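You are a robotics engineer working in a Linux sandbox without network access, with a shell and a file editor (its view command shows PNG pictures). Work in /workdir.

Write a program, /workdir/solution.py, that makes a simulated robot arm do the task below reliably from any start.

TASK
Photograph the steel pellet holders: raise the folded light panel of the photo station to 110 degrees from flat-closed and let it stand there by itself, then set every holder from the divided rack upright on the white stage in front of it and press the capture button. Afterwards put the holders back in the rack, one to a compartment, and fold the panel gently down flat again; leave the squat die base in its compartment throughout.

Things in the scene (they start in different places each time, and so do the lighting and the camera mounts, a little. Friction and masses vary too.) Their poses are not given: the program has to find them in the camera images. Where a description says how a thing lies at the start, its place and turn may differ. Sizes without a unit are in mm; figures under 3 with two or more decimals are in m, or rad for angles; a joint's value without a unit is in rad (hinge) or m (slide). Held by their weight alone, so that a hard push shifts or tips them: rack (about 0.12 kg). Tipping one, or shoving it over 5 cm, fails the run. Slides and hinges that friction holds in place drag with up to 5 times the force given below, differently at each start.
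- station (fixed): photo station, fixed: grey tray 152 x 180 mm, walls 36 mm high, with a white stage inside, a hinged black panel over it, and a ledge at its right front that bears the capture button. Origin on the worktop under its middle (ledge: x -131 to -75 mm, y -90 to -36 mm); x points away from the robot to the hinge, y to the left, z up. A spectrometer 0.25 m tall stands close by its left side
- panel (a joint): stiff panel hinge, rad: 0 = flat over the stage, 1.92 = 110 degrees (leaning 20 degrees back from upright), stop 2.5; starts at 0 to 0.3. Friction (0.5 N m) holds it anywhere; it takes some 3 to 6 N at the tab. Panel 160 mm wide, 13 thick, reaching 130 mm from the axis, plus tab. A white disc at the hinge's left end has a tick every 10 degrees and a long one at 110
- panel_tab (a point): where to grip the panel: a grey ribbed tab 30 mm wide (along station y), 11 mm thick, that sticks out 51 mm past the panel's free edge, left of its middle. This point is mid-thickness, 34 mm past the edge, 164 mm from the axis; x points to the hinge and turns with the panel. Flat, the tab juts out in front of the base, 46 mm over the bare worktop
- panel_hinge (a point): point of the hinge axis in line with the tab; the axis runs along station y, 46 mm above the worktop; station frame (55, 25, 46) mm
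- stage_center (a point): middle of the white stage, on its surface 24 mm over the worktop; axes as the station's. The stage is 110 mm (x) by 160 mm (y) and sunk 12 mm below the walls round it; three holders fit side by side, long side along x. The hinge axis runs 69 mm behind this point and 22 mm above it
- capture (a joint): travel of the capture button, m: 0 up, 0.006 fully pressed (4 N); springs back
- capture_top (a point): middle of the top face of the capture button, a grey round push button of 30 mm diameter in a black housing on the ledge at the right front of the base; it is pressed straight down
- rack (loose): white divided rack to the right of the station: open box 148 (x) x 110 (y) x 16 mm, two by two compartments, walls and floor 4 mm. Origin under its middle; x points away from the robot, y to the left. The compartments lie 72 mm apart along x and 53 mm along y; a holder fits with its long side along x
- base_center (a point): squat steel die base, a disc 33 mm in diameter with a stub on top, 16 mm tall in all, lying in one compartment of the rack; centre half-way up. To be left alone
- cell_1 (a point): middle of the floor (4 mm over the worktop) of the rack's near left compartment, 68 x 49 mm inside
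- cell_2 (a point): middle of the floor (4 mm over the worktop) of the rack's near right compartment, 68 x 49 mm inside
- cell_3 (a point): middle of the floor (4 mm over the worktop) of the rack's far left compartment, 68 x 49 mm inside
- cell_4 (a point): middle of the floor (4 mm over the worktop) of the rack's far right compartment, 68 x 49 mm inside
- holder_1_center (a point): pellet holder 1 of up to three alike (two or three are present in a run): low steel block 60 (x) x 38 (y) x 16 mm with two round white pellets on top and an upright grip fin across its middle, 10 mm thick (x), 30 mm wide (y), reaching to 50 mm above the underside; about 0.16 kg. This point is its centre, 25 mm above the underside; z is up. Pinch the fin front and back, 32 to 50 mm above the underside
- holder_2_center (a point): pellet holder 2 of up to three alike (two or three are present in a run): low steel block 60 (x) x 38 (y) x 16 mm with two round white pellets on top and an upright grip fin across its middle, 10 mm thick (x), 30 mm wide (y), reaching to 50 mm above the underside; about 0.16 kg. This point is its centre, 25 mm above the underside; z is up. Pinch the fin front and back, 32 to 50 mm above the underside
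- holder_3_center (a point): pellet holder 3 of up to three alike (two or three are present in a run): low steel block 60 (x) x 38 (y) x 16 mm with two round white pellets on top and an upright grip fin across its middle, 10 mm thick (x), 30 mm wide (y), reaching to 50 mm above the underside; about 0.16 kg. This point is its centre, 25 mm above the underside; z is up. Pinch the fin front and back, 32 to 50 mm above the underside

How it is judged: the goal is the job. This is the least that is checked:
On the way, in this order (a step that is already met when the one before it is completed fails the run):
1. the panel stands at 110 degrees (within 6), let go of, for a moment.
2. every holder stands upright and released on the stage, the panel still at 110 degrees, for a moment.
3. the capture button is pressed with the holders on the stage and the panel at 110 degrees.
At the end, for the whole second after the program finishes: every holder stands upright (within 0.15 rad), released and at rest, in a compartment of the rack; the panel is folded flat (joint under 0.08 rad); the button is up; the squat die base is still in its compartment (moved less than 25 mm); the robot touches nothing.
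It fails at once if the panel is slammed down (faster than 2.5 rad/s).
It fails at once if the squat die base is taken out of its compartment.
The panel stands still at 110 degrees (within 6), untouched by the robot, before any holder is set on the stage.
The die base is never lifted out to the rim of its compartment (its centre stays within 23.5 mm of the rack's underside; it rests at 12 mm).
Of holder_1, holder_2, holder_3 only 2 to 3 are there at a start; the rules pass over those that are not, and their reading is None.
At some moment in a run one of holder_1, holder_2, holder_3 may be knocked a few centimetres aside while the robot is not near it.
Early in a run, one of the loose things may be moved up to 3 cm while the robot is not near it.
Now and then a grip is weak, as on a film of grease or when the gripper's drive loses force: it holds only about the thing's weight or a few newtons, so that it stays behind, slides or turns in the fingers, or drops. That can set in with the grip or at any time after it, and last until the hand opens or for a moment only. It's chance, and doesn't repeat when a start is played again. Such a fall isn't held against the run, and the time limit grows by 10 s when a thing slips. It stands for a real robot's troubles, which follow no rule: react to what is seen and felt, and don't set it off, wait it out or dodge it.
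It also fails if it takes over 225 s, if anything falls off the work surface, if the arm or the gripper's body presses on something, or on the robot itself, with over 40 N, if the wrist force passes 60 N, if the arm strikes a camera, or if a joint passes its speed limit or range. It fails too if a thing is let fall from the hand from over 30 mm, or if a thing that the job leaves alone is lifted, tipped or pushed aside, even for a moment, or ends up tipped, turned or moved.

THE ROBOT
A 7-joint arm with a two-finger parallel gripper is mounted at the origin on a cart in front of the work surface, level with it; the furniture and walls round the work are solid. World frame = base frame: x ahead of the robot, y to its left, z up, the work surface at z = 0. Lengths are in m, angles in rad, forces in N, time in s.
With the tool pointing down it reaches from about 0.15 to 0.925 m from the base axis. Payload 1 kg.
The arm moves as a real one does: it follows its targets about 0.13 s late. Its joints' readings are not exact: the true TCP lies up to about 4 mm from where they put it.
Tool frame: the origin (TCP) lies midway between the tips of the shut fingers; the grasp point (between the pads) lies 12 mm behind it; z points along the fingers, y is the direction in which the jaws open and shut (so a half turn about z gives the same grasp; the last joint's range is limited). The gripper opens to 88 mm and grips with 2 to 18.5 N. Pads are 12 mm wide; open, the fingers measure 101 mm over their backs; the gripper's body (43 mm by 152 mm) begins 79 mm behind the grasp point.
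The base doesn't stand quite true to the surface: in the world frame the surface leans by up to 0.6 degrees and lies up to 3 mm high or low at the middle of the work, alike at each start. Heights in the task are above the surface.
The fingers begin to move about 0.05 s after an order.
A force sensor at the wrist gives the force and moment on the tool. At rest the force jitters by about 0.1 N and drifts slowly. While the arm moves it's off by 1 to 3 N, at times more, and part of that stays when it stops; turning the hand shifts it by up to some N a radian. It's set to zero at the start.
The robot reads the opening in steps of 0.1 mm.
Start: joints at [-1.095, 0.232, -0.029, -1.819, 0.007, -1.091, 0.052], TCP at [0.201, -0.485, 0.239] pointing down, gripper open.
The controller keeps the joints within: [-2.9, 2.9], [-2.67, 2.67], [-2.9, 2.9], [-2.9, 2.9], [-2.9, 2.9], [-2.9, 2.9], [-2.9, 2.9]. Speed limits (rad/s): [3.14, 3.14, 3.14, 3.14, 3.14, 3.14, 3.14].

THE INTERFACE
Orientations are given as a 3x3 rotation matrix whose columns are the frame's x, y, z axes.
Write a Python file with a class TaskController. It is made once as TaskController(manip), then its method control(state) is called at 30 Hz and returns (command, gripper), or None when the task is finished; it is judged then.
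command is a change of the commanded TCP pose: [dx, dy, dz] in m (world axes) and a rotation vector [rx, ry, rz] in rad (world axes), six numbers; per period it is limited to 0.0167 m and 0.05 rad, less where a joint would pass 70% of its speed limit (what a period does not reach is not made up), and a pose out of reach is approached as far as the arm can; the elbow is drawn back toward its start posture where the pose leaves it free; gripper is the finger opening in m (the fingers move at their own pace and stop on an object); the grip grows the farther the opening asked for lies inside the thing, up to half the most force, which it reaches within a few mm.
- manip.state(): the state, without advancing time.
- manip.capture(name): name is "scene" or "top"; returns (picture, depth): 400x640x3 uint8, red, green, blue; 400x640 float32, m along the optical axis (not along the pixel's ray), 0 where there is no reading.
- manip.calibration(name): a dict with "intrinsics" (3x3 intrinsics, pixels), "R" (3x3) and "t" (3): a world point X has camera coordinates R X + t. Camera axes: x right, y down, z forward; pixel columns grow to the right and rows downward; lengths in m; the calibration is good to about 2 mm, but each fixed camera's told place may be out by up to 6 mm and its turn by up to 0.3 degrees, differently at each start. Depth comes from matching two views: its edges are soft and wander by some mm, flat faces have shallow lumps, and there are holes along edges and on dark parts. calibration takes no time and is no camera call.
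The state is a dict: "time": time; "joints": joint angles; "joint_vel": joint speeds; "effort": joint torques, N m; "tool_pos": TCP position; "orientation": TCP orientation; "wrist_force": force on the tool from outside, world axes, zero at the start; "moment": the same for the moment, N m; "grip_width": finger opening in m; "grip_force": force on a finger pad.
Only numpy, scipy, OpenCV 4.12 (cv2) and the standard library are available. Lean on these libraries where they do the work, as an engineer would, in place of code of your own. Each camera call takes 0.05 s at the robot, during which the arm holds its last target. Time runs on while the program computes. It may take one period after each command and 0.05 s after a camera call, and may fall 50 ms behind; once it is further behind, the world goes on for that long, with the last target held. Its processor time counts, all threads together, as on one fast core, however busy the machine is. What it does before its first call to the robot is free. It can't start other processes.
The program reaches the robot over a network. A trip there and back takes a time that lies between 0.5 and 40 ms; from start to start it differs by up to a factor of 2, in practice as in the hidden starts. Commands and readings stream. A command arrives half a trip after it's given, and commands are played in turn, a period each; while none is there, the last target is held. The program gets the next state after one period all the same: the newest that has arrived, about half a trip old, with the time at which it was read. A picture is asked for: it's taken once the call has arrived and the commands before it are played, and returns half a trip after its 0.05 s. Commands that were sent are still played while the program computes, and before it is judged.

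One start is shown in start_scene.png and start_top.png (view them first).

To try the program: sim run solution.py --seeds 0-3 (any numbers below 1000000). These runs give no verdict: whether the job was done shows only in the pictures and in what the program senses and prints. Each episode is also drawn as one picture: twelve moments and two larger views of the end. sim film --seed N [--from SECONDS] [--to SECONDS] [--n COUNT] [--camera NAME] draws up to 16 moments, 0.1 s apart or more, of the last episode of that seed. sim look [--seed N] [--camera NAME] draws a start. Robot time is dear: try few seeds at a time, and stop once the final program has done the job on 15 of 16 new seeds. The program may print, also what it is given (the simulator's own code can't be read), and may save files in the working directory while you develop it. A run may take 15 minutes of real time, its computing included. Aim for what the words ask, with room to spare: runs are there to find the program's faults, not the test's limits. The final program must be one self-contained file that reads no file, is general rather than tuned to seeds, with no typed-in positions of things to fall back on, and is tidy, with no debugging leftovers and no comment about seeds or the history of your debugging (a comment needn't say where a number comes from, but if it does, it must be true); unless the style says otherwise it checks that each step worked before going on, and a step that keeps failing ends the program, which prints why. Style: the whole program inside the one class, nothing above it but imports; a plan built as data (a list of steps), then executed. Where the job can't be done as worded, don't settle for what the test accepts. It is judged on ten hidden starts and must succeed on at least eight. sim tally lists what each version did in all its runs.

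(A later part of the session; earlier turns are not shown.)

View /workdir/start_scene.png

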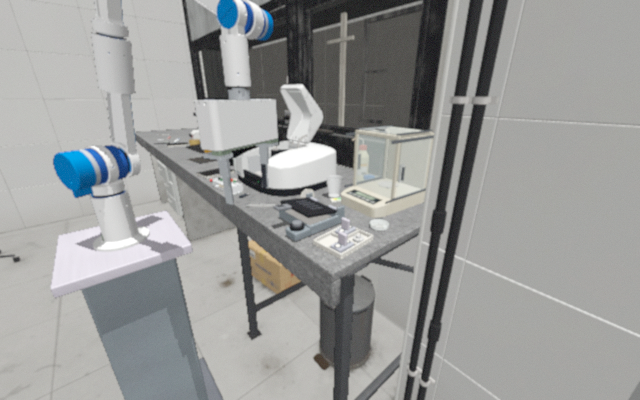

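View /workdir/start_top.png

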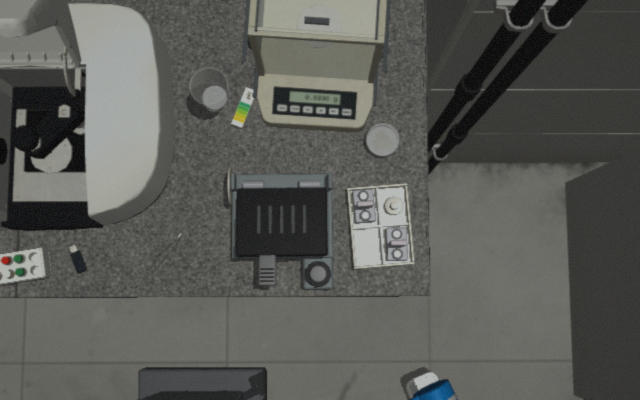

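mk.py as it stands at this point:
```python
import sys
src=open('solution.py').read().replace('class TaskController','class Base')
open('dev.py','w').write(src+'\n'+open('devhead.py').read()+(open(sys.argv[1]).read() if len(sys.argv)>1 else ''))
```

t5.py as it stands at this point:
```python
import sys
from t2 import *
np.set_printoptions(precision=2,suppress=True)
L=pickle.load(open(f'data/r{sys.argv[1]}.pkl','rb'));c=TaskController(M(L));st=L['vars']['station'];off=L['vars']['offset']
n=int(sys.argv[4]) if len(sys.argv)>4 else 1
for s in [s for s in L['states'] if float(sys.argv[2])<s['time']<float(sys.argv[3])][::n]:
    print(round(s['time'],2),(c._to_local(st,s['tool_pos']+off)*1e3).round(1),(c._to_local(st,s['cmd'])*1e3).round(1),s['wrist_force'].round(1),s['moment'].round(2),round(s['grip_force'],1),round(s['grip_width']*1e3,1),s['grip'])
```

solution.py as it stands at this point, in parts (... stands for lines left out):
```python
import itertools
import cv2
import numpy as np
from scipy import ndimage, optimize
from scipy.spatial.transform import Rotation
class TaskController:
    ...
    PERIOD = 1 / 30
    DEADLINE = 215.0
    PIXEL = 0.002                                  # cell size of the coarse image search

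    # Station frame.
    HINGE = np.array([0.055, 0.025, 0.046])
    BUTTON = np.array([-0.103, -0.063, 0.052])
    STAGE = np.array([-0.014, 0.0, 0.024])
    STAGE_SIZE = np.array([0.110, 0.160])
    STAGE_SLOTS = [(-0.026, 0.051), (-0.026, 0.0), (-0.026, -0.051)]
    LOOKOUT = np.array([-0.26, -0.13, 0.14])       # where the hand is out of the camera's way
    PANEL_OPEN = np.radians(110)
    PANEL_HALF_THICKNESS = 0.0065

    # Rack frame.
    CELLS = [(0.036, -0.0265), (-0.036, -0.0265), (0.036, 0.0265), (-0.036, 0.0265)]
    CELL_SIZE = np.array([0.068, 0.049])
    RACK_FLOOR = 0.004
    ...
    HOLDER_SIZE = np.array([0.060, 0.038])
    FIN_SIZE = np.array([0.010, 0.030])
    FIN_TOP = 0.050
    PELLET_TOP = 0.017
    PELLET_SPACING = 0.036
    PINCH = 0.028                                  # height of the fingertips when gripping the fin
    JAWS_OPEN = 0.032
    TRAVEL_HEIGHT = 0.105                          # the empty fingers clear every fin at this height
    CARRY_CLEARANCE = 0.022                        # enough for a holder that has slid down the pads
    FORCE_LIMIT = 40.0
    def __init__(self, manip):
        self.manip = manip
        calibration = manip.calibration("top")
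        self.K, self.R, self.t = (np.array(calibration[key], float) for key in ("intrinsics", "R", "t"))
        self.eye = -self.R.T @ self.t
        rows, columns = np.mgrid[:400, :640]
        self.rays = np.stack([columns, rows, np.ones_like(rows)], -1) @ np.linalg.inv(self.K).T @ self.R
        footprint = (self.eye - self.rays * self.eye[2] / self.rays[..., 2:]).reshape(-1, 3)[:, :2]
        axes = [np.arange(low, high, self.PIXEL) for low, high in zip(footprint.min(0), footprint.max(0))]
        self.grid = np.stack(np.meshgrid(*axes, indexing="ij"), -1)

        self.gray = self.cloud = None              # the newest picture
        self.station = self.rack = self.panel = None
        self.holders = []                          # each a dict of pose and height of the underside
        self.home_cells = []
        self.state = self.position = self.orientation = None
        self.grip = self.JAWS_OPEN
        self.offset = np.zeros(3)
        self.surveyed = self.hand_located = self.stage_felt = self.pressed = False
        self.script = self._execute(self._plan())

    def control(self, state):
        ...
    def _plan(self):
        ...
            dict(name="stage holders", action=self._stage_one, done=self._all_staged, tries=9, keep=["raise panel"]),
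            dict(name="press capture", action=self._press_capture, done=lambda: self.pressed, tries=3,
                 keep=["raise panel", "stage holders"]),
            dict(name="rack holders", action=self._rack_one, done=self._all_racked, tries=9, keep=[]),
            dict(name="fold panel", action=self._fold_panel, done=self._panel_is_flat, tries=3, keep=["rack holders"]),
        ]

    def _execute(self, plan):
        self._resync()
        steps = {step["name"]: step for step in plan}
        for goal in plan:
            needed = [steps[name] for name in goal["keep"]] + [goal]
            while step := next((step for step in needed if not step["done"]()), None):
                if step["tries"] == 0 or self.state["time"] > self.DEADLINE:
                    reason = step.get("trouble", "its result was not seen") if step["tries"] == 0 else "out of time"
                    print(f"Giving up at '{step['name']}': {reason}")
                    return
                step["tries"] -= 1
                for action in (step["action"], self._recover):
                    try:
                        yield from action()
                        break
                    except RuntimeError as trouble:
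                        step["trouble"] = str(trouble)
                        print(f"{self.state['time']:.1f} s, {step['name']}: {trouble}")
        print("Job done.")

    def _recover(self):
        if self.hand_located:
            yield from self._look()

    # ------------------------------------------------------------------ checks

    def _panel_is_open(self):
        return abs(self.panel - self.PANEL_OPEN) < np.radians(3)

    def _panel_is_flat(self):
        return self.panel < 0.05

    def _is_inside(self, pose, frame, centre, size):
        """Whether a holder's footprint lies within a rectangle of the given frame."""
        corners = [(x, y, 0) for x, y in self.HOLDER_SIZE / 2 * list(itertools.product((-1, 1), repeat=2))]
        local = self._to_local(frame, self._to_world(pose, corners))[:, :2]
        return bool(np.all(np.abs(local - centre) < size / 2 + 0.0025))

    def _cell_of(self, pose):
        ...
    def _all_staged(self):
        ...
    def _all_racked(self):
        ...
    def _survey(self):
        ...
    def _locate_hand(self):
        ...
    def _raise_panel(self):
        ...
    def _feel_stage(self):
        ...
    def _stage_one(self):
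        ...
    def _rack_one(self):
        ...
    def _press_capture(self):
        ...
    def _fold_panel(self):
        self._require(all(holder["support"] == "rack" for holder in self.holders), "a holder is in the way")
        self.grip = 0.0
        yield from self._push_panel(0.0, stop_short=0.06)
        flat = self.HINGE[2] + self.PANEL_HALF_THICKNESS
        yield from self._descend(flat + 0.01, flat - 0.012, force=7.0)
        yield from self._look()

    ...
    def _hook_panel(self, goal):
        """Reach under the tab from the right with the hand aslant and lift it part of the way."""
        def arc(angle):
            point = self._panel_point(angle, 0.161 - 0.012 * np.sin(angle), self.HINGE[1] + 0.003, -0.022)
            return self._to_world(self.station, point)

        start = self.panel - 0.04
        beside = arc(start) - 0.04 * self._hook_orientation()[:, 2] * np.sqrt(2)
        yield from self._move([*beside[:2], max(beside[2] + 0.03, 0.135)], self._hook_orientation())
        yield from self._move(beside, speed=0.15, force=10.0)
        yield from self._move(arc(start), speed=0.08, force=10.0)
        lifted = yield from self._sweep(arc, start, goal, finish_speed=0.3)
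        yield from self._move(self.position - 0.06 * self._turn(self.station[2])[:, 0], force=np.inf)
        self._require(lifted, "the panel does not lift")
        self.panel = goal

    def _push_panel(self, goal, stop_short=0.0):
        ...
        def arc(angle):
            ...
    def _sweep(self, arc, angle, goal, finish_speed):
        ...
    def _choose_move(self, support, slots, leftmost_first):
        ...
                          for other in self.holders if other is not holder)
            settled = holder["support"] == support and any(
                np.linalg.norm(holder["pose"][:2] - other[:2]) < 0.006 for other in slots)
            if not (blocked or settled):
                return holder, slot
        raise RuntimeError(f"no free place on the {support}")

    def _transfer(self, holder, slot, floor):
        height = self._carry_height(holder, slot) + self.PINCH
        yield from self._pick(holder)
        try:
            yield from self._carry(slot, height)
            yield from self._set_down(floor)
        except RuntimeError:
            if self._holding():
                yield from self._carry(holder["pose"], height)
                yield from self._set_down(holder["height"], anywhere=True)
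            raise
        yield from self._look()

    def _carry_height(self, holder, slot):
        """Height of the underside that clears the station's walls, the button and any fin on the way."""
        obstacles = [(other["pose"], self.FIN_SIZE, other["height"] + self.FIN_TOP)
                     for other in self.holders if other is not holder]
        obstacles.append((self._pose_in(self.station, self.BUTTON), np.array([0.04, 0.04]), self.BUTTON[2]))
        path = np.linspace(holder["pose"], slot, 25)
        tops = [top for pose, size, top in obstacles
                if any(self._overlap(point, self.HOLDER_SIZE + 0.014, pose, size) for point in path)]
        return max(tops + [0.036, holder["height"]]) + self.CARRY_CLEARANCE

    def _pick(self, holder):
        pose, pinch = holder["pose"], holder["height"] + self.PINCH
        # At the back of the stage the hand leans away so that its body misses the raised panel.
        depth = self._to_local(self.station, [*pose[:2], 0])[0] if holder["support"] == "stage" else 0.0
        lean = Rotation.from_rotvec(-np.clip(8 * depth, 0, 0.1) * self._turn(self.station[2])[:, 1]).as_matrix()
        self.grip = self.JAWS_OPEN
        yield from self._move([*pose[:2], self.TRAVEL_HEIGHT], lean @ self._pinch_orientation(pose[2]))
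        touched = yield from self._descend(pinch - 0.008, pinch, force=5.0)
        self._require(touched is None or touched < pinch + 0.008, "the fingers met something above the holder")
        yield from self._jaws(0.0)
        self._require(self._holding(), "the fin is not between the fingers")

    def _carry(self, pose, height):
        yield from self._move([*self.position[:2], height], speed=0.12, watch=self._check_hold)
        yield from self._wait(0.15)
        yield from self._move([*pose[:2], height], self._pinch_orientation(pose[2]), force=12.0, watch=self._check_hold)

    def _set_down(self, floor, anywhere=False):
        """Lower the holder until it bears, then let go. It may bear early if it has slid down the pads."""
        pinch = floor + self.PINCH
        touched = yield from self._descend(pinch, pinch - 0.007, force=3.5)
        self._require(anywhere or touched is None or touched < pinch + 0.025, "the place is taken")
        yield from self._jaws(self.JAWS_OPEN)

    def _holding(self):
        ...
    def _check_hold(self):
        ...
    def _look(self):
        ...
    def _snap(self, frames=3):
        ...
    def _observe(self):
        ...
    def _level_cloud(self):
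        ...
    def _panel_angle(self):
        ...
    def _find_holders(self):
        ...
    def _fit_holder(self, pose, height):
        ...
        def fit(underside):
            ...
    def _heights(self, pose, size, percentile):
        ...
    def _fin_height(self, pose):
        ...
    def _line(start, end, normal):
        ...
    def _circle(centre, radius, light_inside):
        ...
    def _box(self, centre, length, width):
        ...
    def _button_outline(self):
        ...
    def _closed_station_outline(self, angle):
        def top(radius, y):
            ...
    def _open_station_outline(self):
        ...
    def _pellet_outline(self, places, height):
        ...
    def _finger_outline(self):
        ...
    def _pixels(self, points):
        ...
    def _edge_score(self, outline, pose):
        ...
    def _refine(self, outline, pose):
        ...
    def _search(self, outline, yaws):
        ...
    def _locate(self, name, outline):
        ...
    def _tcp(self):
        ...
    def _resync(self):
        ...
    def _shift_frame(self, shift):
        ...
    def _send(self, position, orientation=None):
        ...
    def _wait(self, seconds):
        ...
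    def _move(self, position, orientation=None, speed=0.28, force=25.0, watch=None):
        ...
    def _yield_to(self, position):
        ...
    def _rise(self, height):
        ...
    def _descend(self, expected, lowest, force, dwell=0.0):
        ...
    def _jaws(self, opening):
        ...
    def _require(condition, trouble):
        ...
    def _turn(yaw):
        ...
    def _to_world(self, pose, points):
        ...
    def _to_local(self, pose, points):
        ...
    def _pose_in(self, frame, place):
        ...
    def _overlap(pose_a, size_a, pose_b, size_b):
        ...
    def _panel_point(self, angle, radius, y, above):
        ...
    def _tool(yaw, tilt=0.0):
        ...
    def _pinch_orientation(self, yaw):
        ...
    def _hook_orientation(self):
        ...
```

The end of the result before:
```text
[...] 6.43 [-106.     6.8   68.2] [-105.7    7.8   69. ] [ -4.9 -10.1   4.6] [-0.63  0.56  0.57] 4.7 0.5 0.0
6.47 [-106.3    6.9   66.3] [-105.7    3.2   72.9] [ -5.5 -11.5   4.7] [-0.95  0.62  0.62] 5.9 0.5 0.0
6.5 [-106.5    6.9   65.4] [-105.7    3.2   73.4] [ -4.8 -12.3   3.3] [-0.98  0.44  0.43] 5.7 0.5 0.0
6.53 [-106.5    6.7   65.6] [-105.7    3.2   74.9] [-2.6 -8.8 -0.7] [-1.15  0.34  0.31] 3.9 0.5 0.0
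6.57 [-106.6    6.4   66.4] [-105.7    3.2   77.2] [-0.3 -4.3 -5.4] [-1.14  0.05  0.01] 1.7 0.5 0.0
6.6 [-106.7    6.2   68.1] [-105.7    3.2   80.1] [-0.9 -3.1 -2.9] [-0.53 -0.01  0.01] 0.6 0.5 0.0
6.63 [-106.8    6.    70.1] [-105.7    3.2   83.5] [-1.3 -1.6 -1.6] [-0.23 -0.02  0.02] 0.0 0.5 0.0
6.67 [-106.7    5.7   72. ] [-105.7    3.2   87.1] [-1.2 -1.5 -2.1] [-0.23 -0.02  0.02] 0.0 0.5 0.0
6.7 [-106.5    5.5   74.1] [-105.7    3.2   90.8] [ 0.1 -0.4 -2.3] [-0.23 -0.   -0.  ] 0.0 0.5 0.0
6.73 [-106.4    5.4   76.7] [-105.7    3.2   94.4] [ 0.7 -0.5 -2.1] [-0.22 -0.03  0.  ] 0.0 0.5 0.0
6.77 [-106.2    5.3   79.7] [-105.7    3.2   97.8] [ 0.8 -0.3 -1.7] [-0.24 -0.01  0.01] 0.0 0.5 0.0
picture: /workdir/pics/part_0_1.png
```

```bash
cd /workdir; python3 - <<'E'
s=open('solution.py').read()
a=s.index("            point = self._panel_point(angle, 0.161");b=s.index("        lifted = yield")
s=s[:a]+'''            radius, above = 0.161 - 0.012 * np.sin(angle), -0.013 - 0.018 * np.cos(angle)
            return self._to_world(self.station, self._panel_point(angle, radius, self.HINGE[1], above))

        start = max(self.panel - 0.02, 0.0)
        aslant = self._hook_orientation()
        under = arc(start) - 0.009 * self._turn(self.station[2])[:, 1]
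        beside = under - 0.045 * aslant[:, 2]
        yield from self._move([*beside[:2], max(beside[2] + 0.03, 0.135)], aslant)
        yield from self._move(beside, speed=0.15, force=12.0)
        yield from self._move(under, speed=0.08, force=12.0)
        yield from self._move(arc(start), speed=0.04)
'''+s[b:]
open('solution.py','w').write(s)
E
python3 mk.py log.py; sim run dev.py --seeds 1,3,4,5
```

```text
seed 1: ran (108.52 s, 4.81 s of it while the program computed)
  peaks (forces smoothed over 0.04 s; joint_speed as a share of its limit): {'wrist_N': 16.35, 'joint_speed': 0.48}
  printed:
    tag 4748
      0.1 look#1 panel 4.4 rack (1.0 -186.0 7.5d) R(-33.3 27.6 3.0d) R(36.6 27.7 -2.3d) R(32.9 -26.0 -1.1d) minscore 0.88
      4.2 offset [-6.3  6.5  0. ] station [ 0.521 -0.188 -0.055]
      17.6 look#3 panel 109.9 rack (0.6 -186.3 7.5d) R(-33.3 27.6 3.0d) R(32.9 -26.0 -1.1d) R(36.6 27.7 -2.3d) minscore 0.88
      22.9 descend 3.0 contact -4.5
      22.9 offset [-6.3  6.5  0.5] station [ 0.52  -0.187 -0.048]
      24.9 look#4 panel 110.2 rack (0.1 -186.8 7.1d) R(-33.3 27.6 3.0d) R(36.6 27.7 -2.3d) R(32.9 -26.0 -1.1d) minscore 0.88
      33.0 descend 3.5 contact 3.4
      35.5 look#5 panel 110.5 rack (0.1 -186.8 7.1d) R(-33.3 27.6 3.0d) S(-34.2 60.3 -0.6d) R(32.9 -26.0 -1.1d) minscore 0.89
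      45.6 look#6 panel 110.5 rack (0.1 -186.8 7.1d) S(-26.6 -1.4 0.5d) S(-34.2 60.3 -0.6d) R(32.9 -26.0 -1.1d) minscore 0.88
      56.2 look#7 panel 110.3 rack (-1.0 -186.9 6.2d) S(-26.5 -51.7 -0.2d) S(-26.6 -1.4 0.5d) S(-34.2 60.4 -0.6d) minscore 0.91
      61.0 descend 7.0 contact -5.9
      62.7 look#8 panel 110.4 rack (-1.0 -186.9 6.2d) S(-26.5 -51.7 -0.2d) S(-26.6 -1.4 0.5d) S(-34.2 60.4 -0.6d) minscore 0.91
      73.0 look#9 panel 110.2 rack (-1.0 -186.9 6.2d) R(35.4 -25.9 0.1d) S(-26.6 -1.4 0.5d) S(-34.2 60.3 -0.6d) minscore 0.91
      83.4 look#10 panel 109.9 rack (-1.0 -186.9 6.2d) R(35.4 -25.9 0.1d) S(-34.2 60.3 -0.6d) R(35.4 27.2 0.4d) minscore 0.88
      94.0 look#11 panel 110.3 rack (-1.0 -186.9 6.2d) R(35.4 -25.9 0.1d) R(35.4 27.2 0.4d) R(-36.9 28.1 0.6d) minscore 0.89
      104.7 descend 7.0 contact -10.9
      106.5 look#12 panel -0.1 rack (-1.0 -186.9 6.2d) R(35.4 -25.9 0.1d) R(-36.8 28.1 0.6d) R(35.4 27.2 0.4d) minscore 0.89
    Job done.
seed 3: ran (113.74 s, 5.25 s of it while the program computed)
  peaks (forces smoothed over 0.04 s; joint_speed as a share of its limit): {'wrist_N': 15.44, 'joint_speed': 0.47}
  printed:
    tag 8886
      0.1 look#1 panel 13.8 rack (-34.0 -180.4 0.8d) R(34.7 -25.0 0.6d) R(-38.9 -25.5 -2.7d) R(36.7 28.7 2.2d) minscore 1.01
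      3.8 offset [-2.  -4.2  0. ] station [ 0.52  -0.29  -0.045]
      16.6 look#3 panel 109.8 rack (-33.9 -180.4 0.7d) R(34.7 -25.0 0.6d) R(-38.9 -25.5 -2.8d) R(36.7 28.7 2.2d) minscore 1.02
      21.9 descend 3.0 contact -4.5
      21.9 offset [-2.  -4.2  0.5] station [ 0.52  -0.29  -0.042]
      23.9 look#4 panel 110.0 rack (-34.4 -180.4 0.6d) R(34.7 -25.0 0.6d) R(-38.9 -25.5 -2.8d) R(36.7 28.7 2.1d) minscore 1.01
      34.7 look#5 panel 110.3 rack (-37.5 -173.1 5.1d) R(-38.7 -26.4 -3.6d) S(-26.5 50.3 -0.3d) R(32.0 -20.6 0.6d) minscore 1.05
      45.2 look#6 panel 110.1 rack (-40.1 -171.6 5.3d) S(-26.6 -0.5 -0.5d) S(-26.5 50.3 -0.3d) R(-38.5 -26.4 -3.7d) minscore 1.02
    49.7 s, stage holders: the holder slipped out of the fingers
      51.3 look#7 panel 110.4 rack (-40.9 -171.5 4.7d) S(-26.6 -0.5 -0.5d) S(-26.5 50.3 -0.3d) R(-39.2 -25.9 -3.0d) minscore 1.01
      61.3 look#8 panel 109.9 rack (-42.0 -171.6 3.7d) S(-26.5 50.3 -0.3d) S(-26.6 -0.5 -0.5d) S(-26.7 -51.7 0.4d) minscore 1.03
      66.1 descend 7.0 contact -5.9
      67.8 look#9 panel 109.9 rack (-42.0 -171.6 3.7d) S(-26.6 -0.5 -0.5d) S(-26.5 50.3 -0.3d) S(-26.7 -51.7 0.3d) minscore 1.04
      77.9 look#10 panel 110.0 rack (-42.0 -171.6 3.7d) S(-26.6 -0.5 -0.5d) S(-26.5 50.3 -0.3d) R(35.7 -26.7 0.1d) minscore 1.04
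      88.6 look#11 panel 110.1 rack (-42.0 -171.6 3.7d) R(-36.8 -26.4 0.2d) S(-26.5 50.3 -0.2d) R(35.7 -26.7 0.1d) minscore 1.04
      99.2 look#12 panel 109.7 rack (-42.0 -171.6 3.7d) R(-36.8 -26.4 0.2d) R(35.7 -26.7 0.1d) R(35.7 26.8 0.5d) minscore 1.03
      109.9 descend 7.0 contact -10.9
      111.7 look#13 panel -0.5 rack (-42.0 -171.6 3.7d) R(-36.7 -26.4 0.2d) R(35.7 -26.7 0.1d) R(35.7 26.7 0.5d) minscore 1.03
    Job done.
seed 4: ran (88.36 s, 3.89 s of it while the program computed)
  peaks (forces smoothed over 0.04 s; joint_speed as a share of its limit): {'wrist_N': 14.23, 'joint_speed': 0.47}
  printed:
    tag 1075
      0.1 look#1 panel 7.9 rack (-51.3 -187.1 -4.3d) R(-37.1 -26.9 1.2d) R(35.2 -25.2 3.1d) minscore 0.94
      3.9 offset [-7.2  1.3  0. ] station [ 0.533 -0.25   0.011]
      17.1 look#3 panel 109.2 rack (-51.4 -187.1 -4.3d) R(-37.1 -26.9 1.2d) R(35.2 -25.2 3.1d) minscore 0.94
      22.4 descend 3.0 contact -4.5
      22.4 offset [-7.2  1.3  0.5] station [ 0.532 -0.25   0.016]
      24.4 look#4 panel 109.5 rack (-51.6 -187.0 -4.6d) R(-37.1 -26.9 1.2d) R(35.2 -25.2 3.1d) minscore 0.94
      35.5 look#5 panel 109.5 rack (-51.9 -187.0 -4.7d) S(-26.9 48.2 -0.5d) R(35.3 -25.1 3.1d) minscore 0.96
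      46.0 look#6 panel 109.6 rack (-53.0 -186.8 -4.8d) S(-26.9 48.2 -0.7d) S(-27.1 -1.7 -0.3d) minscore 0.98
      50.8 descend 7.0 contact -5.8
      52.5 look#7 panel 109.4 rack (-53.0 -186.8 -4.9d) S(-26.9 48.2 -0.7d) S(-27.1 -1.7 -0.3d) minscore 0.98
      63.0 look#8 panel 109.8 rack (-53.0 -186.8 -4.9d) S(-26.9 48.2 -0.7d) R(33.9 -25.5 -0.0d) minscore 0.95
      73.9 look#9 panel 109.7 rack (-53.0 -186.8 -4.9d) R(-38.1 -24.2 -0.1d) R(34.0 -25.5 -0.0d) minscore 0.95
      84.5 descend 7.0 contact -10.9
      86.3 look#10 panel -0.2 rack (-53.0 -186.8 -4.9d) R(-38.1 -24.2 -0.1d) R(33.9 -25.5 -0.0d) minscore 0.95
    Job done.
seed 5: ran (88.48 s, 4.0 s of it while the program computed)
  peaks (forces smoothed over 0.04 s; joint_speed as a share of its limit): {'wrist_N': 16.16, 'joint_speed': 0.48}
  printed:
    tag 8322
      0.1 look#1 panel 13.5 rack (-10.3 -191.6 1.2d) R(35.5 26.5 -3.7d) R(37.3 -26.9 3.2d) minscore 0.99
      4.1 offset [-2.7 -0.5  0. ] station [ 0.524 -0.194 -0.096]
      16.9 look#3 panel 109.5 rack (-9.9 -191.1 1.3d) R(35.5 26.5 -3.6d) R(37.2 -26.9 3.2d) minscore 0.98
      22.2 descend 3.0 contact -4.5
      22.2 offset [-2.7 -0.5  0.5] station [ 0.524 -0.193 -0.092]
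      24.2 look#4 panel 109.7 rack (-10.5 -191.3 1.1d) R(35.5 26.5 -3.6d) R(37.3 -26.9 3.2d) minscore 0.98
      35.1 look#5 panel 109.3 rack (-11.0 -191.3 1.2d) S(-26.3 49.5 -0.4d) R(37.3 -26.7 3.4d) minscore 0.97
      46.0 look#6 panel 109.6 rack (-11.0 -191.3 1.2d) S(-26.3 49.5 -0.4d) S(-26.4 -1.9 -0.1d) minscore 1.00
      50.8 descend 7.0 contact -5.8
      52.5 look#7 panel 109.6 rack (-11.0 -191.3 1.2d) S(-14.2 32.8 -4.4d) S(-25.2 -11.9 -11.1d) minscore 1.00
      63.1 look#8 panel 109.5 rack (-11.0 -191.3 1.2d) R(34.5 -25.0 0.2d) S(-14.2 32.8 -4.4d) minscore 1.02
      73.8 look#9 panel 109.3 rack (-11.0 -191.4 1.2d) R(34.5 -25.0 0.2d) R(34.6 27.7 -0.4d) minscore 1.00
      84.6 descend 7.0 contact -10.9
      86.4 look#10 panel -0.4 rack (-11.0 -191.3 1.2d) R(34.5 -25.1 0.2d) R(34.6 27.7 -0.4d) minscore 1.01
    Job done.
seed 1 drawn, picture: /workdir/pics/film_16_1.png
seed 3 drawn, picture: /workdir/pics/film_16_3.png
seed 4 drawn, picture: /workdir/pics/film_16_4.png
seed 5 drawn, picture: /workdir/pics/film_16_5.png
4 run
```

```bash
cd /workdir; python3 t5.py 4748 27.8 34 3; echo; python3 t5.py 8886 48 50 2
```

View /workdir/pics/film_16_1.png

```text
27.82 [  34.2 -154.6   92.9] [  33.  -154.8   78.8] [-2.4 -0.7  1.1] [ 0.02  0.02 -0.03] 0.0 32.0 0.032
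27.93 [  33.4 -154.6   84.1] [  33.  -154.8   70.8] [-2.2 -1.   0.7] [-0.    0.02 -0.02] 0.0 32.0 0.032
28.02 [  33.2 -154.7   75.9] [  33.  -154.8   62.8] [-1.3 -0.1  0.2] [-0.    0.01 -0.01] 0.0 32.0 0.032
28.12 [  33.1 -154.7   67.9] [  33.  -154.8   55.6] [-0.9 -0.4  0.9] [-0.01  0.01 -0.02] 0.0 32.0 0.032
28.23 [  33.  -154.7   60.1] [  33.  -154.8   49.7] [-0.8 -0.3  0.8] [ 0.   -0.01 -0.01] 0.0 32.0 0.032
28.32 [  32.9 -154.7   53.4] [  33.  -154.8   44.9] [-1.1 -1.4  0.3] [-0.02  0.   -0.02] 0.0 32.0 0.032
28.43 [  32.9 -154.8   47.9] [  33.  -154.8   41. ] [-1.6 -1.5  0.3] [ 0.   -0.   -0.02] 0.0 32.0 0.032
28.52 [  33.  -154.8   43.5] [  33.  -154.8   37.8] [-1.1 -1.   0.8] [-0.01  0.01 -0.03] 0.0 32.0 0.032
28.62 [  33.  -154.8   39.9] [  33.  -154.8   35.2] [-1.7 -1.1 -0.2] [-0.01  0.01 -0.02] 0.0 32.0 0.032
28.73 [  33.  -154.8   37. ] [  33.  -154.8   33.1] [-2.  -0.8  0.3] [-0.02  0.   -0.02] 0.0 32.0 0.032
28.82 [  33.  -154.8   34.6] [  33.  -154.8   32. ] [-1.4 -0.6  0.1] [-0.01 -0.01 -0.02] 0.0 32.0 0.032
28.93 [  33.  -154.7   32.7] [  33.  -154.8   32. ] [-1.7 -0.7  0.3] [-0.01  0.02 -0.01] 0.0 32.0 0.032
29.02 [  33.  -154.7   32.1] [  33.  -154.8   32. ] [-1.3 -0.5  0.2] [-0.01  0.02 -0.01] 0.0 32.0 0.0
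29.12 [  33.1 -154.8   32.1] [  33.  -154.8   32. ] [-1.3 -0.5  0.2] [ 0.    0.01 -0.02] 0.0 28.9 0.0
29.23 [  33.1 -154.8   32. ] [  33.  -154.8   32. ] [-1.6 -0.4  0.2] [-0.01 -0.   -0.02] 0.0 13.2 0.0
29.32 [  33.1 -154.8   32. ] [  33.  -154.8   32. ] [-1.4 -0.9  0.6] [-0.03  0.04 -0.02] 9.2 9.9 0.0
29.43 [  33.2 -154.8   32. ] [  33.  -154.8   32.4] [-1.4 -0.7  1.1] [-0.02  0.02 -0.01] 9.2 9.9 0.0
29.52 [  33.2 -154.8   32. ] [  33.  -154.8   37.1] [-1.4 -0.6  1.2] [ 0.01  0.06 -0.05] 9.2 9.9 0.0
29.62 [  32.1 -154.3   32.5] [  33.  -154.8   46. ] [-1.1 -0.7 -1.8] [ 0.    0.01 -0.02] 9.2 9.9 0.0
29.73 [  30.8 -153.6   37.5] [  33.  -154.8   57.1] [-1.3  0.1 -1.9] [ 0.01 -0.   -0.02] 9.2 9.9 0.0
29.82 [  31.  -153.8   47.9] [  33.  -154.8   68.5] [-1.5 -0.7 -1.7] [-0.01  0.01 -0.02] 9.2 9.9 0.0
29.93 [  32.2 -154.5   60.4] [  33.  -154.8   78.3] [-1.  -1.4 -0.9] [-0.   -0.01 -0.01] 9.2 9.9 0.0
30.02 [  32.8 -154.8   72. ] [  33.  -154.8   84.6] [-0.8 -0.8 -1.4] [ 0.    0.01 -0.02] 9.2 9.9 0.0
30.12 [  33.1 -154.9   80.8] [  33.  -154.8   86. ] [-1.3 -0.3 -1.4] [ 0.02  0.02 -0.02] 9.2 9.9 0.0
30.23 [  33.3 -154.9   85.3] [  33.  -154.8   86. ] [-1.2 -0.7 -1.4] [ 0.01  0.02 -0.  ] 9.2 9.9 0.0
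30.32 [  33.  -154.7   85.9] [  31.8 -150.5   86. ] [-1.4 -0.5 -1.8] [-0.   -0.   -0.01] 9.2 9.9 0.0
30.43 [  32.9 -154.3   86.2] [  28.4 -138.7   86. ] [-0.6 -1.4 -1.8] [-0.07 -0.   -0.01] 9.2 9.9 0.0
30.52 [  31.2 -147.    86.1] [  23.3 -120.9   86. ] [-1.5 -2.2 -1.9] [-0.07 -0.01 -0.  ] 9.2 9.9 0.0
30.62 [  27.1 -132.2   85.8] [ 16.9 -98.8  86. ] [-0.8 -1.9 -0.4] [-0.03  0.01 -0.03] 9.2 9.9 0.0
30.73 [  21.4 -112.6   85.9] [  9.8 -73.8  86. ] [-2.6 -0.3 -1.5] [-0.03 -0.   -0.01] 9.2 9.9 0.0
30.82 [ 15.2 -93.6  87.3] [  2.2 -47.5  86. ] [-2.1 -7.2 -0.5] [-1.06 -0.03 -0.17] 9.9 11.8 0.0
30.93 [  7.5 -65.   86.6] [ -5.2 -21.4  86. ] [-0.9 -1.7 -2.4] [ 0.05  0.01 -0.01] 9.2 9.9 0.0
31.02 [  0.2 -37.3  86.2] [-12.2   2.8  86. ] [-1.8 -1.5 -3.2] [ 0.02  0.02 -0.02] 9.2 9.9 0.0
31.12 [ -7.1 -11.8  86.3] [-18.2  23.7  86. ] [-0.8 -1.8 -2.6] [ 0.02  0.01 -0.  ] 9.2 9.9 0.0
31.23 [-13.8  11.3  86.4] [-22.7  39.6  86. ] [-1.9 -0.  -0.7] [ 0.02  0.02 -0.01] 9.2 9.9 0.0
31.32 [-19.3  30.6  86.4] [-25.4  49.1  86. ] [-2.5 -0.  -1.4] [ 0.06  0.02 -0.01] 9.2 9.9 0.0
31.43 [-23.3  44.3  86.4] [-26.  51.  86.] [-2.4 -0.9  0.1] [ 0.06  0.03 -0.02] 9.2 9.9 0.0
31.52 [-25.2  50.5  86.4] [-26.  51.  86.] [-1.8 -0.1 -2. ] [ 0.04  0.03 -0.04] 9.2 9.9 0.0
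31.62 [-25.6  51.1  86.3] [-26.  51.  86.] [-1.9 -1.  -1.7] [-0.01  0.01 -0.04] 9.2 9.9 0.0
31.73 [-25.7  50.6  86.3] [-26.   51.   84.5] [-2.3 -1.1 -1.2] [0.02 0.06 0.  ] 9.2 9.9 0.0
31.82 [-25.6  50.4  86.2] [-26.   51.   79.1] [-2.2 -0.9 -1.2] [ 0.02  0.01 -0.02] 9.2 9.9 0.0
31.93 [-25.3  50.4  83.6] [-26.  51.  74.] [-1.8 -1.1 -1.8] [ 0.01  0.01 -0.02] 9.2 9.9 0.0
32.02 [-25.8  50.7  78. ] [-26.   51.   69.9] [-2.4 -1.1 -1.9] [ 0.    0.01 -0.04] 9.2 9.9 0.0
32.12 [-26.1  50.9  72.7] [-26.   51.   66.5] [-1.9 -1.3 -1.8] [ 0.02  0.02 -0.03] 9.2 9.9 0.0
32.23 [-26.1  50.9  68.7] [-26.   51.   63.8] [-2.4 -1.3 -1.7] [ 0.    0.02 -0.02] 9.2 9.9 0.0
32.33 [-26.   51.   65.6] [-26.   51.   61.6] [-2.3 -0.7 -1.3] [-0.01  0.01 -0.03] 9.2 9.9 0.0
32.42 [-26.   51.   63.1] [-26.   51.   59.8] [-2.  -0.4 -1.8] [ 0.   -0.   -0.02] 9.2 9.9 0.0
32.52 [-26.  51.  61.] [-26.   51.   58.4] [-1.7 -0.9 -1.3] [ 0.01  0.01 -0.04] 9.2 9.9 0.0
32.62 [-26.   51.   59.4] [-26.   51.   57.1] [-2.  -0.9 -1.5] [ 0.    0.   -0.04] 9.2 9.9 0.0
32.73 [-26.  51.  58.] [-26.   51.   55.9] [-2.  -1.  -1.1] [ 0.02 -0.02 -0.01] 9.2 9.9 0.0
32.83 [-25.9  51.   56.8] [-26.   51.   54.7] [-1.8 -1.  -1.3] [ 0.01  0.04 -0.04] 9.2 9.9 0.0
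32.92 [-25.9  51.   55.6] [-26.   51.   53.5] [-1.7 -0.9 -0.9] [ 0.    0.02 -0.03] 9.2 9.9 0.0
33.02 [-25.9  50.8  55.3] [-26.   51.   55.4] [-3.7  0.   6.9] [ 0.22  0.39 -0.03] 9.3 9.9 0.032
33.12 [-25.6  50.8  55.2] [-26.   51.   55.4] [-2.3 -0.9  0.2] [-0.01  0.02 -0.03] 0.0 17.5 0.032
33.23 [-25.7  51.   55.2] [-26.   51.   55.4] [-2.1 -1.1  0.7] [-0.    0.03 -0.02] 0.0 29.8 0.032
33.33 [-25.9  51.   55.2] [-26.   51.   55.4] [-1.9 -1.   0.6] [-0.01  0.02 -0.02] 0.0 31.8 0.032
33.42 [-26.1  51.   55.2] [-26.   51.   55.4] [-2.1 -0.8  0.3] [-0.01 -0.   -0.03] 0.0 32.0 0.032
33.52 [-26.1  51.   55.2] [-26.   51.   57.8] [-2.1 -0.6  0.2] [-0.02  0.02 -0.04] 0.0 32.0 0.032
33.62 [-26.7  51.1  55.3] [-26.   51.   68.3] [-2.  -0.6  0.2] [-0.02  0.01 -0.04] 0.0 32.0 0.032
33.73 [-28.   51.3  60. ] [-26.   51.   82.7] [-2.2 -0.4 -0.4] [ 0.01  0.02 -0.01] 0.0 32.0 0.032
33.83 [-27.2  51.2  72.4] [-26.   51.   96.3] [-0.6 -0.8  0.1] [ 0.    0.01 -0.01] 0.0 32.0 0.032
33.92 [-26.   51.1  87.5] [-26.   51.  104.4] [-2.9 -1.1  0.6] [-0.01  0.02 -0.03] 0.0 32.0 0.032

48.02 [ -76.  -201.4   58.3] [ -76.  -201.4   48. ] [ 0.  -0.  -0.4] [-0.01 -0.    0.01] 0.0 32.0 0.032
48.09 [ -76.1 -201.3   53.9] [ -76.  -201.4   44.9] [-0.4 -0.7 -0.4] [-0.01  0.01 -0.01] 0.0 32.0 0.032
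48.16 [ -76.1 -201.3   50.1] [ -76.  -201.4   42.2] [ 0.  -0.6  0.2] [0.01 0.01 0.  ] 0.0 32.0 0.032
48.23 [ -76.  -201.4   46.7] [ -76.  -201.4   39.8] [ 0.5 -0.2  0.4] [ 0.01 -0.01  0.  ] 0.0 32.0 0.032
48.29 [ -76.  -201.4   43.8] [ -76.  -201.4   37.8] [ 0.3 -0.   0.1] [-0.    0.01  0.01] 0.0 32.0 0.032
48.36 [ -76.  -201.4   41.3] [ -76.  -201.4   36. ] [ 0.5  0.2 -0.2] [-0.01 -0.02 -0.01] 0.0 32.0 0.032
48.42 [ -76.  -201.4   39.1] [ -76.  -201.4   34.5] [0.9 0.3 0.1] [0. 0. 0.] 0.0 32.0 0.032
48.49 [ -76.  -201.4   37.2] [ -76.  -201.4   33.1] [ 0.7 -0.  -0.1] [-0.    0.01  0.01] 0.0 32.0 0.032
48.56 [ -76.  -201.4   35.5] [ -76.  -201.4   32. ] [ 0.3 -0.  -0.3] [-0.02 -0.    0.  ] 0.0 32.0 0.032
48.62 [ -76.  -201.4   34.1] [ -76.  -201.4   32. ] [ 0.1 -0.5  0.2] [-0.01 -0.02 -0.  ] 0.0 32.0 0.032
48.69 [ -76.  -201.4   32.8] [ -76.  -201.4   32. ] [ 0.2 -0.4 -0.1] [-0.02 -0.01 -0.02] 0.0 32.0 0.032
48.76 [ -76.  -201.3   32.2] [ -76.  -201.4   32. ] [ 0.3 -0.3 -0. ] [-0.01 -0.01  0.  ] 0.0 32.0 0.032
48.83 [ -76.  -201.4   32.1] [ -76.  -201.4   32. ] [ 0.6 -0.5  0. ] [ 0.01 -0.01  0.  ] 0.0 32.0 0.0
48.89 [ -75.9 -201.4   32.1] [ -76.  -201.4   32. ] [ 0.5 -0.3  0.2] [-0.02 -0.01 -0.  ] 0.0 29.9 0.0
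48.96 [ -75.9 -201.4   32. ] [ -76.  -201.4   32. ] [ 0.5 -0.6  0.2] [ 0.01 -0.01  0.01] 0.0 20.5 0.0
49.02 [ -75.9 -201.5   32.1] [ -76.  -201.4   32. ] [-0.7 -1.3 -0.7] [-0.12  0.28  0.03] 9.3 9.9 0.0
49.09 [ -75.9 -201.5   32. ] [ -76.  -201.4   32. ] [ 0.5 -0.6  0.5] [-0.01  0.02  0.  ] 9.3 9.9 0.0
49.16 [ -75.9 -201.4   32. ] [ -76.  -201.4   32. ] [ 0.7 -0.5  0.7] [-0.01  0.01  0.03] 9.3 9.9 0.0
49.23 [ -75.9 -201.5   32. ] [ -76.  -201.4   33.4] [ 0.7 -0.4  0.7] [ 0.  0. -0.] 9.2 9.9 0.0
49.29 [ -75.9 -201.4   32. ] [ -76.  -201.4   37.1] [ 0.5 -0.3  1.2] [0.02 0.03 0.01] 9.3 9.9 0.0
49.36 [ -75.9 -201.3   32. ] [ -76.  -201.4   42.7] [ 0.4 -0.5 -0.9] [-0.08 -0.04  0.  ] 9.2 9.9 0.0
49.42 [ -76.5 -200.5   33.4] [ -76.  -201.4   49.5] [ 1.  -0.1 -1. ] [-0.01 -0.09  0.01] 9.3 9.9 0.0
49.49 [ -77.1 -199.7   37.2] [ -76.  -201.4   57.1] [ 0.6  0.1 -1.4] [ 0.   -0.08  0.02] 9.2 9.9 0.0
49.56 [ -77.3 -199.6   43.4] [ -76.  -201.4   64.7] [ 0.6 -0.7 -0.4] [ 0.01 -0.05  0.01] 9.2 9.9 0.0
49.62 [ -77.2 -200.1   51.2] [ -76.  -201.4   72. ] [ 0.4 -0.4 -1.4] [-0.01  0.02 -0.  ] 9.2 9.5 0.0
49.69 [ -76.8 -201.    59.6] [ -76.  -201.4   74.1] [-0.3 -0.3  0.2] [-0.01 -0.02  0.02] 0.0 2.9 0.0
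49.76 [ -76.2 -201.8   67.6] [ -76.  -201.4   79.5] [ 0.8 -1.2 -0.1] [ 0.   -0.02  0.02] 0.0 0.7 0.0
49.83 [ -75.9 -202.    72.8] [ -76.  -201.4   86.6] [ 0.8 -0.9 -0.4] [-0.02 -0.01 -0.01] 0.0 0.5 0.0
49.89 [ -76.2 -201.5   77. ] [ -76.  -201.4   94.1] [ 0.1 -1.4 -0.3] [ 0.01 -0.02  0.01] 0.0 0.5 0.0
49.96 [ -76.4 -201.1   82.5] [ -76.  -201.4  100.5] [ 0.7 -1.6 -1.6] [-0.01 -0.01  0.01] 0.0 0.5 0.0
```

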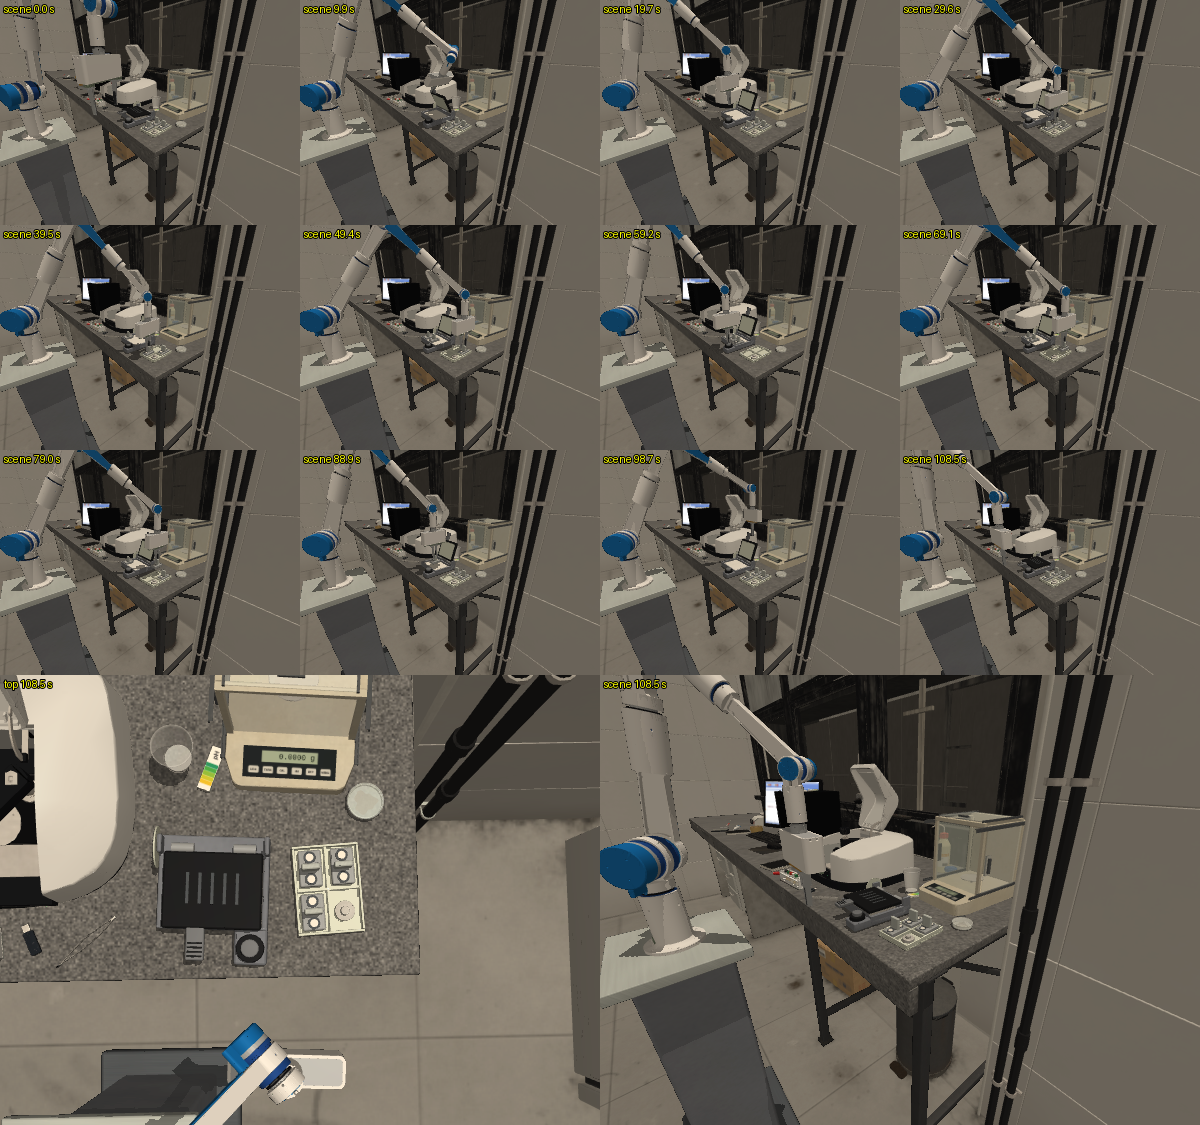

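```bash
cd /workdir; python3 - <<'E'
s=open('solution.py').read()
def rep(a,b):
    global s
    assert s.count(a)==1,a
    s=s.replace(a,b)
rep('''    PANEL_OPEN =''','''    GATE = np.array([-0.012, -0.118])              # holders pass the right wall no nearer the hinge than this
    PANEL_OPEN =''')
a=s.index("    def _execute");b=s.index("    # ------------------------------------------------------------------ checks")
s=s[:a]+'''    def _execute(self, plan):
        self._resync()
        steps = {step["name"]: step for step in plan}
        for goal in plan:
            needed = [steps[name] for name in goal["keep"]] + [goal]
            while step := next((step for step in needed if not step["done"]()), None):
                if step["tries"] == 0:
                    print(f"Giving up at '{step['name']}': {step.get('trouble', 'its result is not seen')}.")
                    return
                if self.state["time"] > self.DEADLINE:
                    print(f"Giving up at '{step['name']}': out of time.")
                    return
                step["tries"] -= 1
                if not (yield from self._attempt(step, step["action"])):
                    yield from self._attempt(step, self._recover)
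        print("Job done.")

    def _attempt(self, step, action):
        try:
            yield from action()
        except RuntimeError as trouble:
            step["trouble"] = str(trouble)
            print(f"{self.state['time']:.1f} s, {step['name']}: {trouble}")
            return False
        return True

    def _recover(self):
        if self._holding():
            yield from self._set_down(0.0, anywhere=True)
        if self.hand_located:
            yield from self._look()

'''+s[b:]
rep('''        self._require(all(holder["support"] == "rack" for holder in self.holders), "a holder is in the way")
''','')
a=s.index("    def _transfer");b=s.index("    def _pick")
s=s[:a]+'''    def _transfer(self, holder, slot, floor):
        """Move one holder; if the way or the place turns out to be blocked, take it back where it was."""
        route = self._route(holder["pose"], slot)
        height = self._carry_height(holder, route) + self.PINCH
        yield from self._pick(holder)
        try:
            yield from self._carry(route[1:], height)
            yield from self._set_down(floor)
        except RuntimeError:
            if self._holding():
                yield from self._carry(self._route([*self.position[:2], slot[2]], holder["pose"])[1:], height)
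                yield from self._set_down(holder["height"], anywhere=True)
            raise
        yield from self._look()
        if holder["support"]:
            self._learn_from_placement(slot)

    def _learn_from_placement(self, slot):
        """The jaws centre the fin, so a small miss along the holder's length is the hand's own error."""
        for holder in self.holders:
            miss = self._to_local(slot, [*holder["pose"][:2], 0])
            if holder["support"] and np.linalg.norm(miss) < 0.004:
                self._shift_frame(0.7 * miss[0] * self._turn(slot[2])[:, 0])

    def _route(self, start, goal):
        """Poses from start to goal, by way of the gate if the straight line would pass near the hinge."""
        (x0, y0, _), (x1, y1, _) = self._to_local(self.station, [[*start[:2], 0], [*goal[:2], 0]]) - [*self.GATE, 0]
        if y0 * y1 < 0 and x0 + (x1 - x0) * y0 / (y0 - y1) > 0:
            return [start, self._pose_in(self.station, self.GATE), goal]
        return [start, goal]

    def _carry_height(self, holder, route):
        """Height of the underside that clears the station's walls, the button and any fin on the way."""
        obstacles = [(other["pose"], self.FIN_SIZE, other["height"] + self.FIN_TOP)
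                     for other in self.holders if other is not holder]
        obstacles.append((self._pose_in(self.station, self.BUTTON), np.array([0.04, 0.04]), self.BUTTON[2]))
        path = np.vstack([np.linspace(start, end, 25) for start, end in zip(route, route[1:])])
        tops = [top for pose, size, top in obstacles
                if any(self._overlap(point, self.HOLDER_SIZE + 0.014, pose, size) for point in path)]
        return max(tops + [self.WALL_TOP, holder["height"]]) + self.CARRY_CLEARANCE

'''+s[b:]
rep('''    STAGE_SLOTS =''','''    WALL_TOP = 0.036
    STAGE_SLOTS =''')
a=s.index("    def _carry(");b=s.index("    def _set_down")
s=s[:a]+'''    def _carry(self, poses, height):
        yield from self._move([*self.position[:2], height], speed=0.09, watch=self._check_hold)
        yield from self._wait(0.15)
        for pose in poses:
            yield from self._move([*pose[:2], height], self._pinch_orientation(pose[2]), speed=0.22, force=12.0,
                                  watch=self._check_hold)

'''+s[b:]
rep("each a dict of pose and height of the underside","each a dict: pose, height of the underside, support")
open('solution.py','w').write(s)
E
cat >> log.py <<'E'
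    def _sweep(s,*a,**k):
        f0=s.state['wrist_force'];i=len(s.L['states'])
        r=yield from super()._sweep(*a,**k)
        s.P('sweep',r,'peak %.1f'%max(np.linalg.norm(x['wrist_force']-f0) for x in s.L['states'][i:]));return r
    def _carry(s,*a,**k):
        i=len(s.L['states'])
        yield from super()._carry(*a,**k)
        F=np.array([x['wrist_force'] for x in s.L['states'][i:]]);pk=np.linalg.norm(F-np.median(F,0),axis=1).max()
        if pk>4:s.P('CARRY peak %.1f'%pk)
E
cp log.py mis.py; cat >> mis.py <<'E'
    n=0
    def _transfer(s,h,slot,floor):
        d={0:(.034,0,0),1:(0,-.078,.1),4:(0,.016,0),6:(-.014,0,0)}.get(s.n);s.n+=1
        if len(s.home_cells)==2 and s.n==2: d=(0,-.092,0)
        if d: slot=s._pose_in(slot,d)+[0,0,d[2]];s.P('MISPLACE',d)
        yield from super()._transfer(h,slot,floor)
E
python3 mk.py mis.py; sim run dev.py --seeds 1,5
```

```text
seed 1: stopped at 111.37 s: the program stopped with an error, or used up its computing time (111.37 s, 6.68 s of it while the program computed)
  peaks (forces smoothed over 0.04 s; joint_speed as a share of its limit): {'wrist_N': 15.64, 'joint_speed': 0.48}
  printed:
    Traceback (most recent call last):
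      File "/workdir/dev.py", line 698, in control
        pickle.dump(s.L,open(f'/workdir/data/r{s.tag}.pkl','wb'));return None
        ~~~~~~~~~~~^^^^^^^^^^^^^^^^^^^^^^^^^^^^^^^^^^^^^^^^^^^^^^
    OSError: [Errno 27] File too large
    tag 4748
      0.1 look#1 panel 4.4 rack (1.0 -186.0 7.5d) R(-33.3 27.6 3.0d) R(36.6 27.7 -2.3d) R(32.9 -26.0 -1.1d) minscore 0.88
      4.1 offset [-6.3  6.5  0. ] station [ 0.521 -0.188 -0.055]
      9.8 sweep True peak 14.1
      15.4 sweep True peak 10.0
      17.5 look#3 panel 109.8 rack (0.6 -186.3 7.5d) R(-33.3 27.6 3.0d) R(32.9 -25.9 -1.1d) R(36.6 27.8 -2.3d) minscore 0.88
      22.9 descend 3.0 contact -4.5
      22.9 offset [-6.3  6.5  0.5] station [ 0.52  -0.187 -0.048]
      24.9 look#4 panel 110.0 rack (0.1 -186.9 7.1d) R(-33.3 27.6 3.0d) R(32.9 -25.9 -1.1d) R(36.6 27.8 -2.3d) minscore 0.88
      25.6 MISPLACE (0.034, 0, 0)
      37.2 look#5 panel 110.3 rack (0.1 -186.8 7.1d) S(-9.2 57.8 0.1d) R(-33.3 27.6 3.0d) R(32.9 -26.0 -1.1d) minscore 0.88
      37.9 MISPLACE (0, -0.078, 0.1)
      44.1 descend 3.5 contact 12.0
      46.4 look#6 panel 110.4 rack (0.1 -186.9 7.1d) S(-9.2 57.8 0.1d) R(32.9 -25.9 -1.1d) S(-28.2 -59.2 0.3d) minscore 0.86
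      59.0 look#7 panel 110.3 rack (-0.8 -186.9 6.4d) S(-9.2 57.8 0.2d) S(-26.5 -1.3 0.4d) S(-28.2 -59.2 0.4d) minscore 0.86
      59.6 offset [-6.6  6.5  0.5] station [ 0.52  -0.187 -0.048]
      63.7 descend 7.0 contact -5.9
      65.5 look#8 panel 110.3 rack (-0.8 -186.9 6.4d) S(-9.2 57.8 0.2d) S(-26.5 -1.3 0.4d) S(-28.2 -59.2 0.3d) minscore 0.86
      76.3 look#9 panel 110.1 rack (-0.8 -186.9 6.4d) S(-9.2 57.8 0.2d) S(-26.5 -1.3 0.4d) R(35.9 -30.0 0.3d) minscore 0.88
      77.0 offset [-6.7  6.5  0.5] station [ 0.52  -0.187 -0.048]
      77.0 MISPLACE (0, 0.016, 0)
      83.8 descend 3.5 contact 11.8
      86.3 look#10 panel 110.3 rack (-0.8 -187.0 6.4d) S(-9.2 57.8 0.2d) ??10(31.0 -150.3 6.5d) R(35.9 -30.0 0.5d) minscore 0.88
      93.5 descend 3.5 contact 6.0
      96.1 look#11 panel 110.1 rack (-0.8 -186.8 6.5d) S(-9.2 57.8 0.2d) R(36.0 31.9 0.2d) R(35.9 -30.1 0.3d) minscore 0.88
      96.8 MISPLACE (-0.014, 0, 0)
      103.8 descend 3.5 contact 16.5
      106.1 look#12 panel 110.3 rack (-0.7 -186.8 6.5d) R(36.0 31.9 0.3d) R(35.9 -30.1 0.3d) minscore 0.88
    106.8 s, rack holders: a holder is not seen upright
      107.1 look#13 panel 109.9 rack (-0.7 -186.8 6.5d) R(36.0 31.9 0.3d) R(35.9 -30.1 0.3d) minscore 0.88
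    107.7 s, rack holders: a holder is not seen upright
      108.0 look#14 panel 110.0 rack (-0.7 -186.8 6.5d) R(35.9 31.9 0.3d) R(35.9 -30.1 0.3d) minscore 0.87
    108.6 s, rack holders: a holder is not seen upright
      108.9 look#15 panel 110.3 rack (-0.7 -186.8 6.5d) R(36.0 31.9 0.3d) R(35.9 -30.1 0.3d) minscore 0.88
    109.6 s, rack holders: a holder is not seen upright
      109.8 look#16 panel 110.4 rack (-0.7 -186.8 6.5d) R(35.9 31.9 0.3d) R(35.9 -30.1 0.3d) minscore 0.88
    110.5 s, rack holders: a holder is not seen upright
      110.7 look#17 panel 110.1 rack (-0.7 -186.8 6.5d) R(36.0 31.9 0.3d) R(35.9 -30.1 0.3d) minscore 0.88
    Giving up at 'rack holders': a holder is not seen upright.
seed 5: ran (54.15 s, 5.0 s of it while the program computed)
  peaks (forces smoothed over 0.04 s; joint_speed as a share of its limit): {'wrist_N': 9.85, 'joint_speed': 0.48}
  printed:
    tag 8322
      0.1 look#1 panel 13.5 rack (-10.3 -191.6 1.2d) R(35.5 26.5 -3.7d) R(37.3 -26.9 3.2d) minscore 0.99
      4.1 offset [-2.7 -0.5  0. ] station [ 0.524 -0.194 -0.096]
      9.2 sweep True peak 10.0
      14.7 sweep True peak 7.4
      16.9 look#3 panel 109.3 rack (-9.8 -191.1 1.3d) R(35.5 26.5 -3.6d) R(37.2 -26.9 3.2d) minscore 0.98
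      22.2 descend 3.0 contact -4.5
      22.2 offset [-2.7 -0.5  0.5] station [ 0.524 -0.193 -0.092]
      24.2 look#4 panel 109.2 rack (-10.5 -191.3 1.1d) R(35.5 26.5 -3.6d) R(37.3 -26.9 3.2d) minscore 0.98
      24.9 MISPLACE (0.034, 0, 0)
      31.5 CARRY peak 5.5
      36.0 look#5 panel 109.8 rack (-10.8 -191.4 1.1d) R(37.3 -26.7 3.4d) S(7.8 49.2 -0.2d) minscore 0.98
      36.7 offset [-2.9 -0.5  0.5] station [ 0.524 -0.193 -0.092]
      36.7 MISPLACE (0, -0.092, 0)
      42.5 CARRY peak 4.8
      43.5 descend 3.5 contact 12.0
      45.8 look#6 panel 109.7 rack (-10.8 -191.5 1.1d) S(7.7 49.2 -0.3d) minscore 0.99
    46.5 s, stage holders: a holder is not seen upright
      46.7 look#7 panel 109.5 rack (-10.8 -191.5 1.1d) S(10.0 23.1 3.0d) minscore 0.97
    47.3 s, stage holders: a holder is not seen upright
      47.6 look#8 panel 109.5 rack (-10.9 -191.4 1.1d) S(10.0 23.1 3.0d) minscore 0.97
    48.2 s, stage holders: a holder is not seen upright
      48.5 look#9 panel 109.9 rack (-10.8 -191.5 1.1d) S(10.0 23.2 3.0d) minscore 0.98
    49.1 s, stage holders: a holder is not seen upright
      49.4 look#10 panel 109.5 rack (-10.9 -191.5 1.1d) S(10.0 23.1 2.9d) minscore 0.97
    50.0 s, stage holders: a holder is not seen upright
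      50.3 look#11 panel 109.8 rack (-10.8 -191.5 1.1d) S(10.0 23.1 3.0d) minscore 0.97
    51.0 s, stage holders: a holder is not seen upright
      51.2 look#12 panel 109.4 rack (-10.8 -191.5 1.1d) S(10.0 23.1 3.0d) minscore 0.97
    51.9 s, stage holders: a holder is not seen upright
      52.1 look#13 panel 109.4 rack (-10.8 -191.5 1.1d) S(10.0 23.1 2.9d) minscore 0.97
    Giving up at 'stage holders': a holder is not seen upright.
seed 1 drawn, picture: /workdir/pics/film_18_1.png
seed 5 drawn, picture: /workdir/pics/film_18_5.png
2 run
```

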